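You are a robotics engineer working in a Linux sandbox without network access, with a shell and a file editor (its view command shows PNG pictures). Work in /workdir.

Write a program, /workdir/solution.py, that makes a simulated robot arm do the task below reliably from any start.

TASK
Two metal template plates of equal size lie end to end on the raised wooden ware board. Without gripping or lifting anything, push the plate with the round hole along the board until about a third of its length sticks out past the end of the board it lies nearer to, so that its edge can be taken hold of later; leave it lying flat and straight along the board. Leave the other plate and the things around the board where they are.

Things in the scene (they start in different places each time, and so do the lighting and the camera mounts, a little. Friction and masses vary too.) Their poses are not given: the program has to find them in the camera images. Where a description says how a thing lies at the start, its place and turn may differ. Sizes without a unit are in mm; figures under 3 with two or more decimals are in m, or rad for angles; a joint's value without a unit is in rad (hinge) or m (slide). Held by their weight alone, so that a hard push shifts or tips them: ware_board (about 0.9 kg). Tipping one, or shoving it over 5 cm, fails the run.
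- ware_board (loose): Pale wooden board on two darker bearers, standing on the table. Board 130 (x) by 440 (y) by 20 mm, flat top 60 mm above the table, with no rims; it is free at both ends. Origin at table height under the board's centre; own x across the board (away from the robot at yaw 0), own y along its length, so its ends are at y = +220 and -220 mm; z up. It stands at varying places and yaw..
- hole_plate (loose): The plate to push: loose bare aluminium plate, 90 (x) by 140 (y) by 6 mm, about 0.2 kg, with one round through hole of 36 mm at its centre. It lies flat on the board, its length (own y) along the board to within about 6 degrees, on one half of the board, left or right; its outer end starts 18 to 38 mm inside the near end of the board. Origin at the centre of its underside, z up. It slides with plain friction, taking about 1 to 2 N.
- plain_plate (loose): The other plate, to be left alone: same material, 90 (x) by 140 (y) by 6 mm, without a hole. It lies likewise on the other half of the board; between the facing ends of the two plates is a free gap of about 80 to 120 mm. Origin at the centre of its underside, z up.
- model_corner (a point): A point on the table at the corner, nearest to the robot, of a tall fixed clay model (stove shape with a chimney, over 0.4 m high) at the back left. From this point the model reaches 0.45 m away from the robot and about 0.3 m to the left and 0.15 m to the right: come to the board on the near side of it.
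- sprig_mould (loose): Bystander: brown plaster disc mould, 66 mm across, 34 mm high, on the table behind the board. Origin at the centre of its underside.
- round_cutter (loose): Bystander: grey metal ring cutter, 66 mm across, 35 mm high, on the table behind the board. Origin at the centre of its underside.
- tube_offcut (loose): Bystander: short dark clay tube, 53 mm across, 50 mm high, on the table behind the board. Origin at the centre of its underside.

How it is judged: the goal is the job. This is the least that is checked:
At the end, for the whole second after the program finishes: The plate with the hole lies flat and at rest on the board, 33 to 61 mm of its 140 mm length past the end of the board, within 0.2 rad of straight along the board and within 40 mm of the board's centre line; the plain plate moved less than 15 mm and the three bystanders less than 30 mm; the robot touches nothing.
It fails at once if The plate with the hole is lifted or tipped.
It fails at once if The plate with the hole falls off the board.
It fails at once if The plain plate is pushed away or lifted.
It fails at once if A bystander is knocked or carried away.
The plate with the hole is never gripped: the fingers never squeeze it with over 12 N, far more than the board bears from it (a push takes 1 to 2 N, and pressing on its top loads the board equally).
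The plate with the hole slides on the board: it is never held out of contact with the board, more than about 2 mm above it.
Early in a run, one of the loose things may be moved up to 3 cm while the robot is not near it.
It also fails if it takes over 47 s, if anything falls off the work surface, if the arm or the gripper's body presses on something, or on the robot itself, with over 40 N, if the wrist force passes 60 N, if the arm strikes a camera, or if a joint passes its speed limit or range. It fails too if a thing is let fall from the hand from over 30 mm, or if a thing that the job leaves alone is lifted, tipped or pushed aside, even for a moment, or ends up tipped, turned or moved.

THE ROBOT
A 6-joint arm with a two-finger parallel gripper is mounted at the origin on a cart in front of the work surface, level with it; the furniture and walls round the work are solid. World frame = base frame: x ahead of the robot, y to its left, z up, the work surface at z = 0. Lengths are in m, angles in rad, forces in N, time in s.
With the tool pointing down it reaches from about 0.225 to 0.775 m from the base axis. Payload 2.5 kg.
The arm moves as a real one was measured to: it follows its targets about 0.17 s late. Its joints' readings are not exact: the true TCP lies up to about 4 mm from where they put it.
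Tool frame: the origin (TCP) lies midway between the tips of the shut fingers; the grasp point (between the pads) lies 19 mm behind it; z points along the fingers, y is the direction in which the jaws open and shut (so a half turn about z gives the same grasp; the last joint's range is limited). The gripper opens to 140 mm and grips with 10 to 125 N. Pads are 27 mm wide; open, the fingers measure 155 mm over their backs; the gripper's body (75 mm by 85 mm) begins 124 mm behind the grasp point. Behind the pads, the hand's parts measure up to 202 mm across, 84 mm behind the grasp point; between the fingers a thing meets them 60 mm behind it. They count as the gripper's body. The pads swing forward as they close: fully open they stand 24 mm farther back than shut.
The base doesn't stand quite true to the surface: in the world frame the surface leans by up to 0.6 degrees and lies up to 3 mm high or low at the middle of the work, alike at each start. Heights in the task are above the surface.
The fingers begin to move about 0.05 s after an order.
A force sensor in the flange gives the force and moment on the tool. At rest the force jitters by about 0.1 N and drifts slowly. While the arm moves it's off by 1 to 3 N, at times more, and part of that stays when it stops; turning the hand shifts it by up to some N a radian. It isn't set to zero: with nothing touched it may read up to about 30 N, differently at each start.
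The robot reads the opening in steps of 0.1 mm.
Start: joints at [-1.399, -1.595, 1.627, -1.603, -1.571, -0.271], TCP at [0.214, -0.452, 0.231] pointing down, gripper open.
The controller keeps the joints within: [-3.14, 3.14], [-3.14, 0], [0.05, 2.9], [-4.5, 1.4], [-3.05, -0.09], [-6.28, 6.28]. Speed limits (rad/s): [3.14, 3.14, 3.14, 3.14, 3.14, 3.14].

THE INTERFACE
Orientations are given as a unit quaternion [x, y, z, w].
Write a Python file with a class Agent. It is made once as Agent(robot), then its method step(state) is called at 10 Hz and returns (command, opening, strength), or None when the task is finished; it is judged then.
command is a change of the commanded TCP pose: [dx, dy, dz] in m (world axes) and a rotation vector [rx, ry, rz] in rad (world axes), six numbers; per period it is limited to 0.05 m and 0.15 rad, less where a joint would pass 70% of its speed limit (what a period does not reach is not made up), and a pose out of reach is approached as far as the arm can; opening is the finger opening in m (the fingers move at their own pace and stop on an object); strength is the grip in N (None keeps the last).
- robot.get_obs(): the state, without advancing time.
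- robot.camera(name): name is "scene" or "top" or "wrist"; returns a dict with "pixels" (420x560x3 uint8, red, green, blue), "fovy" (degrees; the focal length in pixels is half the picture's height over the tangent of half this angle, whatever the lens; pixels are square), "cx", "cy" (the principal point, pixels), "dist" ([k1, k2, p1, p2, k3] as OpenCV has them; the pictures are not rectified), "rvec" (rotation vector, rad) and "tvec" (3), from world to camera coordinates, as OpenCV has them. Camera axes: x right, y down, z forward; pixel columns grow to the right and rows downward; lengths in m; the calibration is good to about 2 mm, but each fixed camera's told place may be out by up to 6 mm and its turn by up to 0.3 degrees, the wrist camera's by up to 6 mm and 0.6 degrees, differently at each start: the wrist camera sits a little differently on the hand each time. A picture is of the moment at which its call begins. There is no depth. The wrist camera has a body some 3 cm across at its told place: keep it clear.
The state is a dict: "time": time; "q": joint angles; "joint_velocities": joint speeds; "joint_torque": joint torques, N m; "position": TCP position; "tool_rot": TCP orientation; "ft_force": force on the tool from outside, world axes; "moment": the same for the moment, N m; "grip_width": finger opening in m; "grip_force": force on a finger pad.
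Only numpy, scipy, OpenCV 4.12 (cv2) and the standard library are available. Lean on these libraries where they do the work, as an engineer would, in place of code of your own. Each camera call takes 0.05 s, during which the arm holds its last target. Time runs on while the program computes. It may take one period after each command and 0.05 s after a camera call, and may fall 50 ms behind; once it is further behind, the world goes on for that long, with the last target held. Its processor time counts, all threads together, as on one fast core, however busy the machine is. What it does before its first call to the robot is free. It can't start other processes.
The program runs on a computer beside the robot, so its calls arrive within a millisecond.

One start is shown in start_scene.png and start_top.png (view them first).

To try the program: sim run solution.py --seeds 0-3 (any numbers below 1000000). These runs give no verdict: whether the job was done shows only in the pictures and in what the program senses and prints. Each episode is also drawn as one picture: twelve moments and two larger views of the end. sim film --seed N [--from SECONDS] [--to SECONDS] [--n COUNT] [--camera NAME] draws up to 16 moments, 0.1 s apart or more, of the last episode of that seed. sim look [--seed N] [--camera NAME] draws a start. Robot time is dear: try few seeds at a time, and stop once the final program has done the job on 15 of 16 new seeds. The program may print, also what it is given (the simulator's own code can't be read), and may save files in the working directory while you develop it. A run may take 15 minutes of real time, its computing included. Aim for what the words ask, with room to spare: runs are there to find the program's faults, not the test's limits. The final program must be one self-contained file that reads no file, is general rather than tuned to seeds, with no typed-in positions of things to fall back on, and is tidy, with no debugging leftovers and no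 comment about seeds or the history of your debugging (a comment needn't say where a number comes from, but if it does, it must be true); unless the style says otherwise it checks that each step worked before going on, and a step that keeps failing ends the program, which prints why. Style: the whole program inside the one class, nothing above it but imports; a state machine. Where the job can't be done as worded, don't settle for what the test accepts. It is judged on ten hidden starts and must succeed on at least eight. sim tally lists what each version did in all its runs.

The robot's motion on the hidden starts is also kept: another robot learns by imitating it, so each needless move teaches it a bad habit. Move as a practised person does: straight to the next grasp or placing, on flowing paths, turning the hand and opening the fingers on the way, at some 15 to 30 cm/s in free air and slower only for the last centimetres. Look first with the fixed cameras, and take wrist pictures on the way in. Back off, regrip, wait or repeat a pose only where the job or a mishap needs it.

View /workdir/start_scene.png

View /workdir/start_top.png

```bash
cd /workdir; ls -la; sim --help; python3 -c "import cv2,scipy,numpy;print(cv2.__version__,scipy.__version__,numpy.__version__)"; nproc
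```

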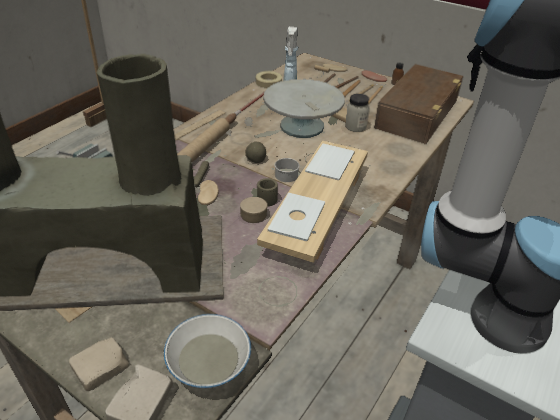

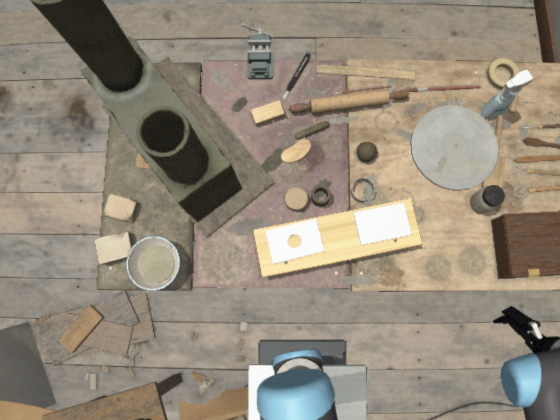

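```text
total 660
drwxr-xr-x  3 agent agent   4096 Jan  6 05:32 .
drwxr-xr-x 23 root  root    4096 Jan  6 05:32 ..
drwxr-xr-x  2 agent agent   4096 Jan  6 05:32 pics
-rw-r--r--  1 agent agent 295690 Jan  1  1970 start_scene.png
-rw-r--r--  1 agent agent 364292 Jan  1  1970 start_top.png
usage: sim [-h] {run,look,film,tally} ...

positional arguments:
  {run,look,film,tally}

options:
  -h, --help            show this help message and exit
4.12.0 1.16.1 2.3.5
4
```

```bash
cd /workdir; sim run --help; sim look --help; sim film --help; sim tally; ls pics
```

```text
usage: sim run [-h] [--seeds SEEDS] [--film] program

positional arguments:
  program

options:
  -h, --help     show this help message and exit
  --seeds SEEDS
  --film
usage: sim look [-h] [--seed SEED] [--camera CAMERA]

options:
  -h, --help       show this help message and exit
  --seed SEED
  --camera CAMERA
usage: sim film [-h] [--seed SEED] [--from START] [--to STOP] [--n N]
                [--camera CAMERA]

options:
  -h, --help       show this help message and exit
  --seed SEED
  --from START
  --to STOP
  --n N
  --camera CAMERA
no runs yet
```

```bash
cd /workdir; mkdir -p dev; cat > cap.py <<'E'
import numpy as np, pickle, os, glob
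class Agent:
    def __init__(s, robot):
        s.r=robot
    def step(s, st):
        d={n:s.r.camera(n) for n in ("scene","top","wrist")}
        d['st']=st
        k=len(glob.glob('/workdir/dev/cap*.pkl'))
        key=int(d['top']['pixels'].sum())%100000
        pickle.dump(d,open('/workdir/dev/cap_%05d.pkl'%key,'wb'))
        print(key,st)
        for n in ("scene","top","wrist"): print(n,{a:b for a,b in d[n].items() if a!='pixels'})
        return None
E
sim run cap.py --seeds 0-7; ls dev pics
```

```text
seed 0: ran (1.45 s)
  peaks (forces smoothed over 0.04 s; joint_speed as a share of its limit): {'wrist_N': 0.03, 'joint_speed': 0.0}
  printed:
    9700 {'time': 0.0, 'q': array([-1.399296, -1.5945  ,  1.6272  , -1.6035  , -1.5708  , -0.271308]), 'joint_velocities': array([ 8.12611932e-04, -2.83704124e-04, -8.90313167e-04, -5.38895920e-04,
           -7.60924681e-04, -3.15778300e-05]), 'joint_torque': array([ 9.04723864e-02, -2.28234828e+01, -2.36907089e+01, -2.67360739e+00,
           -1.67561235e-02,  1.60533034e-02]), 'position': array([ 0.21424346, -0.45178335,  0.23119886]), 'tool_rot': array([ 8.45126801e-01, -5.34565889e-01, -1.29563849e-07,  2.59411470e-06]), 'ft_force': array([ 3.23529288,  5.62669748, -9.38698347]), 'moment': array([ 0.17761158, -0.02362927,  0.04834289]), 'grip_force': 0.0, 'grip_width': 0.14003000000000002}
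    scene {'fovy': 45.583945116616924, 'cx': 267.66578168738505, 'cy': 209.52498061254738, 'dist': array([-0.06128081,  0.        ,  0.        ,  0.        ,  0.        ]), 'rvec': array([ 0.69831007, -2.5259754 ,  1.21427477]), 'tvec': array([0.47856943, 0.1924501 , 0.97552789])}
    top {'fovy': 46.56098598657407, 'cx': 282.6248802672002, 'cy': 211.00552664006466, 'dist': array([-0.0983451,  0.       ,  0.       ,  0.       ,  0.       ]), 'rvec': array([ 2.12882016, -2.12212506,  0.20638602]), 'tvec': array([0.07229366, 0.56972584, 1.27650199])}
    wrist {'fovy': 50.07707584738747, 'cx': 271.2937635846836, 'cy': 200.1594916251263, 'dist': array([-0.13505848,  0.        ,  0.        ,  0.        ,  0.        ]), 'rvec': array([-0.67515959,  2.99068387,  0.3723144 ]), 'tvec': array([0.02190361, 0.45292579, 0.5836967 ])}
seed 1: ran (1.45 s)
  peaks (forces smoothed over 0.04 s; joint_speed as a share of its limit): {'wrist_N': 0.03, 'joint_speed': 0.0}
  printed:
    93982 {'time': 0.0, 'q': array([-1.399296, -1.5945  ,  1.6272  , -1.6035  , -1.5708  , -0.271296]), 'joint_velocities': array([ 2.72292778e-04,  9.71831969e-05, -7.75072406e-04, -2.46225649e-04,
            7.42614867e-04,  6.50180860e-04]), 'joint_torque': array([  0.09915292, -22.87597395, -23.67089686,  -2.66766271,
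             0.02747794,   0.03731823]), 'position': array([ 0.21424346, -0.45178335,  0.23119886]), 'tool_rot': array([ 8.45123594e-01, -5.34570960e-01, -1.29548284e-07,  2.59411548e-06]), 'ft_force': array([ 0.67448199, -5.78585158, -2.43194005]), 'moment': array([0.02265648, 0.0107874 , 0.00115073]), 'grip_force': 0.0, 'grip_width': 0.14003000000000002}
    scene {'fovy': 45.583945116616924, 'cx': 267.66578168738505, 'cy': 209.52498061254738, 'dist': array([-0.06128081,  0.        ,  0.        ,  0.        ,  0.        ]), 'rvec': array([ 0.76755703, -2.50308987,  1.20647086]), 'tvec': array([0.52056502, 0.20846699, 0.96900413])}
    top {'fovy': 46.56098598657407, 'cx': 282.6248802672002, 'cy': 211.00552664006466, 'dist': array([-0.0983451,  0.       ,  0.       ,  0.       ,  0.       ]), 'rvec': array([ 2.12033979, -2.15989333,  0.18471278]), 'tvec': array([0.06688507, 0.53595201, 1.28596867])}
    wrist {'fovy': 50.07707584738747, 'cx': 271.2937635846836, 'cy': 200.1594916251263, 'dist': array([-0.13505848,  0.        ,  0.        ,  0.        ,  0.        ]), 'rvec': array([-0.67515959,  2.99068387,  0.3723144 ]), 'tvec': array([0.02190385, 0.45292368, 0.58370502])}
seed 2: ran (1.45 s)
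  peaks (forces smoothed over 0.04 s; joint_speed as a share of its limit): {'wrist_N': 0.03, 'joint_speed': 0.0}
  printed:
    71022 {'time': 0.0, 'q': array([-1.399296, -1.5945  ,  1.6272  , -1.6035  , -1.5708  , -0.271296]), 'joint_velocities': array([ 1.74856185e-04, -3.90649841e-04,  3.89016935e-04,  6.82046702e-05,
            3.64016868e-04, -6.06105480e-04]), 'joint_torque': array([ 9.06161885e-02, -2.29112591e+01, -2.36922732e+01, -2.67440539e+00,
           -1.31239136e-02, -2.87930820e-02]), 'position': array([ 0.21424346, -0.45178335,  0.23119886]), 'tool_rot': array([ 8.45123594e-01, -5.34570960e-01, -1.29548284e-07,  2.59411548e-06]), 'ft_force': array([-0.24718302, -1.8580106 , -8.16789626]), 'moment': array([ 0.05712571, -0.11775216,  0.02678861]), 'grip_force': 0.0, 'grip_width': 0.14003000000000002}
    scene {'fovy': 45.583945116616924, 'cx': 267.66578168738505, 'cy': 209.52498061254738, 'dist': array([-0.06128081,  0.        ,  0.        ,  0.        ,  0.        ]), 'rvec': array([ 0.76035816, -2.51529652,  1.21022023]), 'tvec': array([0.48171343, 0.21142195, 0.97633707])}
    top {'fovy': 46.56098598657407, 'cx': 282.6248802672002, 'cy': 211.00552664006466, 'dist': array([-0.0983451,  0.       ,  0.       ,  0.       ,  0.       ]), 'rvec': array([ 2.09319085, -2.1556712 ,  0.19316641]), 'tvec': array([0.07827346, 0.55206653, 1.30538982])}
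    wrist {'fovy': 50.07707584738747, 'cx': 271.2937635846836, 'cy': 200.1594916251263, 'dist': array([-0.13505848,  0.        ,  0.        ,  0.        ,  0.        ]), 'rvec': array([-0.67515959,  2.99068387,  0.3723144 ]), 'tvec': array([0.02190311, 0.45291084, 0.58371237])}
seed 3: ran (1.45 s)
  peaks (forces smoothed over 0.04 s; joint_speed as a share of its limit): {'wrist_N': 0.03, 'joint_speed': 0.0}
  printed:
    16443 {'time': 0.0, 'q': array([-1.399296, -1.5945  ,  1.6272  , -1.6035  , -1.5708  , -0.271296]), 'joint_velocities': array([ 4.61803943e-05,  3.49839821e-04, -2.23446258e-05,  2.23739623e-04,
           -2.63779507e-04, -4.22618021e-04]), 'joint_torque': array([ 5.71128660e-02, -2.29705416e+01, -2.37012913e+01, -2.62949628e+00,
            5.76555775e-03, -5.69896130e-03]), 'position': array([ 0.21424346, -0.45178335,  0.23119886]), 'tool_rot': array([ 8.45123594e-01, -5.34570960e-01, -1.29548284e-07,  2.59411548e-06]), 'ft_force': array([2.78405881, 0.27309826, 0.81528253]), 'moment': array([-0.01266022, -0.03559088,  0.03022037]), 'grip_force': 0.0, 'grip_width': 0.14003000000000002}
    scene {'fovy': 45.583945116616924, 'cx': 267.66578168738505, 'cy': 209.52498061254738, 'dist': array([-0.06128081,  0.        ,  0.        ,  0.        ,  0.        ]), 'rvec': array([ 0.79199148, -2.5084987 ,  1.21998061]), 'tvec': array([0.4934814 , 0.22683229, 0.9804956 ])}
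    top {'fovy': 46.56098598657407, 'cx': 282.6248802672002, 'cy': 211.00552664006466, 'dist': array([-0.0983451,  0.       ,  0.       ,  0.       ,  0.       ]), 'rvec': array([ 2.11900857, -2.1455243 ,  0.18199109]), 'tvec': array([0.0684205 , 0.55089763, 1.30472835])}
    wrist {'fovy': 50.07707584738747, 'cx': 271.2937635846836, 'cy': 200.1594916251263, 'dist': array([-0.13505848,  0.        ,  0.        ,  0.        ,  0.        ]), 'rvec': array([-0.67515959,  2.99068387,  0.3723144 ]), 'tvec': array([0.02190344, 0.45292092, 0.58370083])}
seed 4: ran (1.45 s)
  peaks (forces smoothed over 0.04 s; joint_speed as a share of its limit): {'wrist_N': 0.03, 'joint_speed': 0.0}
  printed:
    31871 {'time': 0.0, 'q': array([-1.399296, -1.5945  ,  1.6272  , -1.6035  , -1.5708  , -0.271296]), 'joint_velocities': array([ 0.0003365 ,  0.00014447, -0.0003301 , -0.00056247, -0.00047005,
            0.00015428]), 'joint_torque': array([ 8.36351971e-02, -2.29423176e+01, -2.37014706e+01, -2.65853123e+00,
           -4.89227589e-02, -2.18635261e-02]), 'position': array([ 0.21424346, -0.45178335,  0.23119886]), 'tool_rot': array([ 8.45123594e-01, -5.34570960e-01, -1.29548284e-07,  2.59411548e-06]), 'ft_force': array([-7.25130486, -0.86510088, -2.04475632]), 'moment': array([-0.03593985,  0.19620754,  0.06401706]), 'grip_force': 0.0, 'grip_width': 0.14003000000000002}
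    scene {'fovy': 45.583945116616924, 'cx': 267.66578168738505, 'cy': 209.52498061254738, 'dist': array([-0.06128081,  0.        ,  0.        ,  0.        ,  0.        ]), 'rvec': array([ 0.76311463, -2.52194844,  1.21011697]), 'tvec': array([0.50197751, 0.21525067, 0.99719714])}
    top {'fovy': 46.56098598657407, 'cx': 282.6248802672002, 'cy': 211.00552664006466, 'dist': array([-0.0983451,  0.       ,  0.       ,  0.       ,  0.       ]), 'rvec': array([ 2.09208792, -2.15982179,  0.21281916]), 'tvec': array([0.07015746, 0.57024853, 1.26779306])}
    wrist {'fovy': 50.07707584738747, 'cx': 271.2937635846836, 'cy': 200.1594916251263, 'dist': array([-0.13505848,  0.        ,  0.        ,  0.        ,  0.        ]), 'rvec': array([-0.67515959,  2.99068387,  0.3723144 ]), 'tvec': array([0.02190418, 0.45292729, 0.58370638])}
seed 5: ran (1.45 s)
  peaks (forces smoothed over 0.04 s; joint_speed as a share of its limit): {'wrist_N': 0.03, 'joint_speed': 0.0}
  printed:
    62564 {'time': 0.0, 'q': array([-1.399296, -1.5945  ,  1.6272  , -1.6035  , -1.5708  , -0.271296]), 'joint_velocities': array([ 6.34208013e-04,  7.84062416e-04, -4.88780339e-04, -9.11084963e-04,
            1.31386663e-04, -4.38629037e-05]), 'joint_torque': array([ 8.75946871e-02, -2.30156832e+01, -2.37415647e+01, -2.64008131e+00,
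           -5.96664595e-02,  1.86777000e-02]), 'position': array([ 0.21424346, -0.45178335,  0.23119886]), 'tool_rot': array([ 8.45123594e-01, -5.34570960e-01, -1.29548284e-07,  2.59411548e-06]), 'ft_force': array([ 1.04149899, -6.52858758, -1.36551408]), 'moment': array([-0.46422872, -0.04209517, -0.16720408]), 'grip_force': 0.0, 'grip_width': 0.14003000000000002}
    scene {'fovy': 45.583945116616924, 'cx': 267.66578168738505, 'cy': 209.52498061254738, 'dist': array([-0.06128081,  0.        ,  0.        ,  0.        ,  0.        ]), 'rvec': array([ 0.75406942, -2.47806827,  1.2383591 ]), 'tvec': array([0.52092593, 0.22608763, 0.97084398])}
    top {'fovy': 46.56098598657407, 'cx': 282.6248802672002, 'cy': 211.00552664006466, 'dist': array([-0.0983451,  0.       ,  0.       ,  0.       ,  0.       ]), 'rvec': array([ 2.10113508, -2.14186606,  0.21411859]), 'tvec': array([0.06917157, 0.55856808, 1.29875356])}
    wrist {'fovy': 50.07707584738747, 'cx': 271.2937635846836, 'cy': 200.1594916251263, 'dist': array([-0.13505848,  0.        ,  0.        ,  0.        ,  0.        ]), 'rvec': array([-0.67515959,  2.99068387,  0.3723144 ]), 'tvec': array([0.02190296, 0.45291178, 0.58370684])}
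seed 6: ran (1.45 s)
  peaks (forces smoothed over 0.04 s; joint_speed as a share of its limit): {'wrist_N': 0.03, 'joint_speed': 0.0}
  printed:
    47409 {'time': 0.0, 'q': array([-1.399296, -1.5945  ,  1.6272  , -1.6035  , -1.5708  , -0.271296]), 'joint_velocities': array([-4.99483910e-07,  6.33100605e-04, -5.02909429e-05, -6.24168238e-04,
           -3.59741897e-04,  2.12574462e-04]), 'joint_torque': array([ 7.11877769e-02, -2.29465426e+01, -2.36949217e+01, -2.62101859e+00,
            2.51857525e-02,  1.79410652e-02]), 'position': array([ 0.21424346, -0.45178335,  0.23119886]), 'tool_rot': array([ 8.45123594e-01, -5.34570960e-01, -1.29548284e-07,  2.59411548e-06]), 'ft_force': array([-2.69288078,  7.67546917,  0.80551399]), 'moment': array([ 0.23332931,  0.09756291, -0.24029611]), 'grip_force': 0.0, 'grip_width': 0.14003000000000002}
    scene {'fovy': 45.583945116616924, 'cx': 267.66578168738505, 'cy': 209.52498061254738, 'dist': array([-0.06128081,  0.        ,  0.        ,  0.        ,  0.        ]), 'rvec': array([ 0.71792036, -2.51341738,  1.21433704]), 'tvec': array([0.51795746, 0.21189557, 0.99567998])}
    top {'fovy': 46.56098598657407, 'cx': 282.6248802672002, 'cy': 211.00552664006466, 'dist': array([-0.0983451,  0.       ,  0.       ,  0.       ,  0.       ]), 'rvec': array([ 2.15314497, -2.10238943,  0.19219512]), 'tvec': array([0.03910445, 0.5481516 , 1.30640276])}
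    wrist {'fovy': 50.07707584738747, 'cx': 271.2937635846836, 'cy': 200.1594916251263, 'dist': array([-0.13505848,  0.        ,  0.        ,  0.        ,  0.        ]), 'rvec': array([-0.67515959,  2.99068387,  0.3723144 ]), 'tvec': array([0.02190377, 0.45292355, 0.58370353])}
seed 7: ran (1.45 s)
  peaks (forces smoothed over 0.04 s; joint_speed as a share of its limit): {'wrist_N': 0.03, 'joint_speed': 0.0}
  printed:
    20126 {'time': 0.0, 'q': array([-1.399296, -1.5945  ,  1.6272  , -1.6035  , -1.5708  , -0.271296]), 'joint_velocities': array([ 1.10319520e-04, -1.10373612e-05, -6.65691041e-05, -1.43340163e-04,
            5.38460060e-04, -4.83225973e-04]), 'joint_torque': array([  0.08259579, -22.90141098, -23.72736682,  -2.58284347,
            -0.04379608,  -0.05562702]), 'position': array([ 0.21424346, -0.45178335,  0.23119886]), 'tool_rot': array([ 8.45123594e-01, -5.34570960e-01, -1.29548284e-07,  2.59411548e-06]), 'ft_force': array([ 1.6501317 , -5.3553993 ,  0.52264966]), 'moment': array([-0.11477019, -0.04822164, -0.06614867]), 'grip_force': 0.0, 'grip_width': 0.14003000000000002}
    scene {'fovy': 45.583945116616924, 'cx': 267.66578168738505, 'cy': 209.52498061254738, 'dist': array([-0.06128081,  0.        ,  0.        ,  0.        ,  0.        ]), 'rvec': array([ 0.75078819, -2.47560658,  1.24315528]), 'tvec': array([0.4913327 , 0.22953766, 0.96336124])}
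    top {'fovy': 46.56098598657407, 'cx': 282.6248802672002, 'cy': 211.00552664006466, 'dist': array([-0.0983451,  0.       ,  0.       ,  0.       ,  0.       ]), 'rvec': array([ 2.1310833 , -2.15926948,  0.21629273]), 'tvec': array([0.0460334 , 0.54750878, 1.2793646 ])}
    wrist {'fovy': 50.07707584738747, 'cx': 271.2937635846836, 'cy': 200.1594916251263, 'dist': array([-0.13505848,  0.        ,  0.        ,  0.        ,  0.        ]), 'rvec': array([-0.67515959,  2.99068387,  0.3723144 ]), 'tvec': array([0.02190436, 0.45292667, 0.58371182])}
8 run
dev:
cap_09700.pkl
cap_16443.pkl
cap_20126.pkl
cap_31871.pkl
cap_47409.pkl
cap_62564.pkl
cap_71022.pkl
cap_93982.pkl

pics:
```

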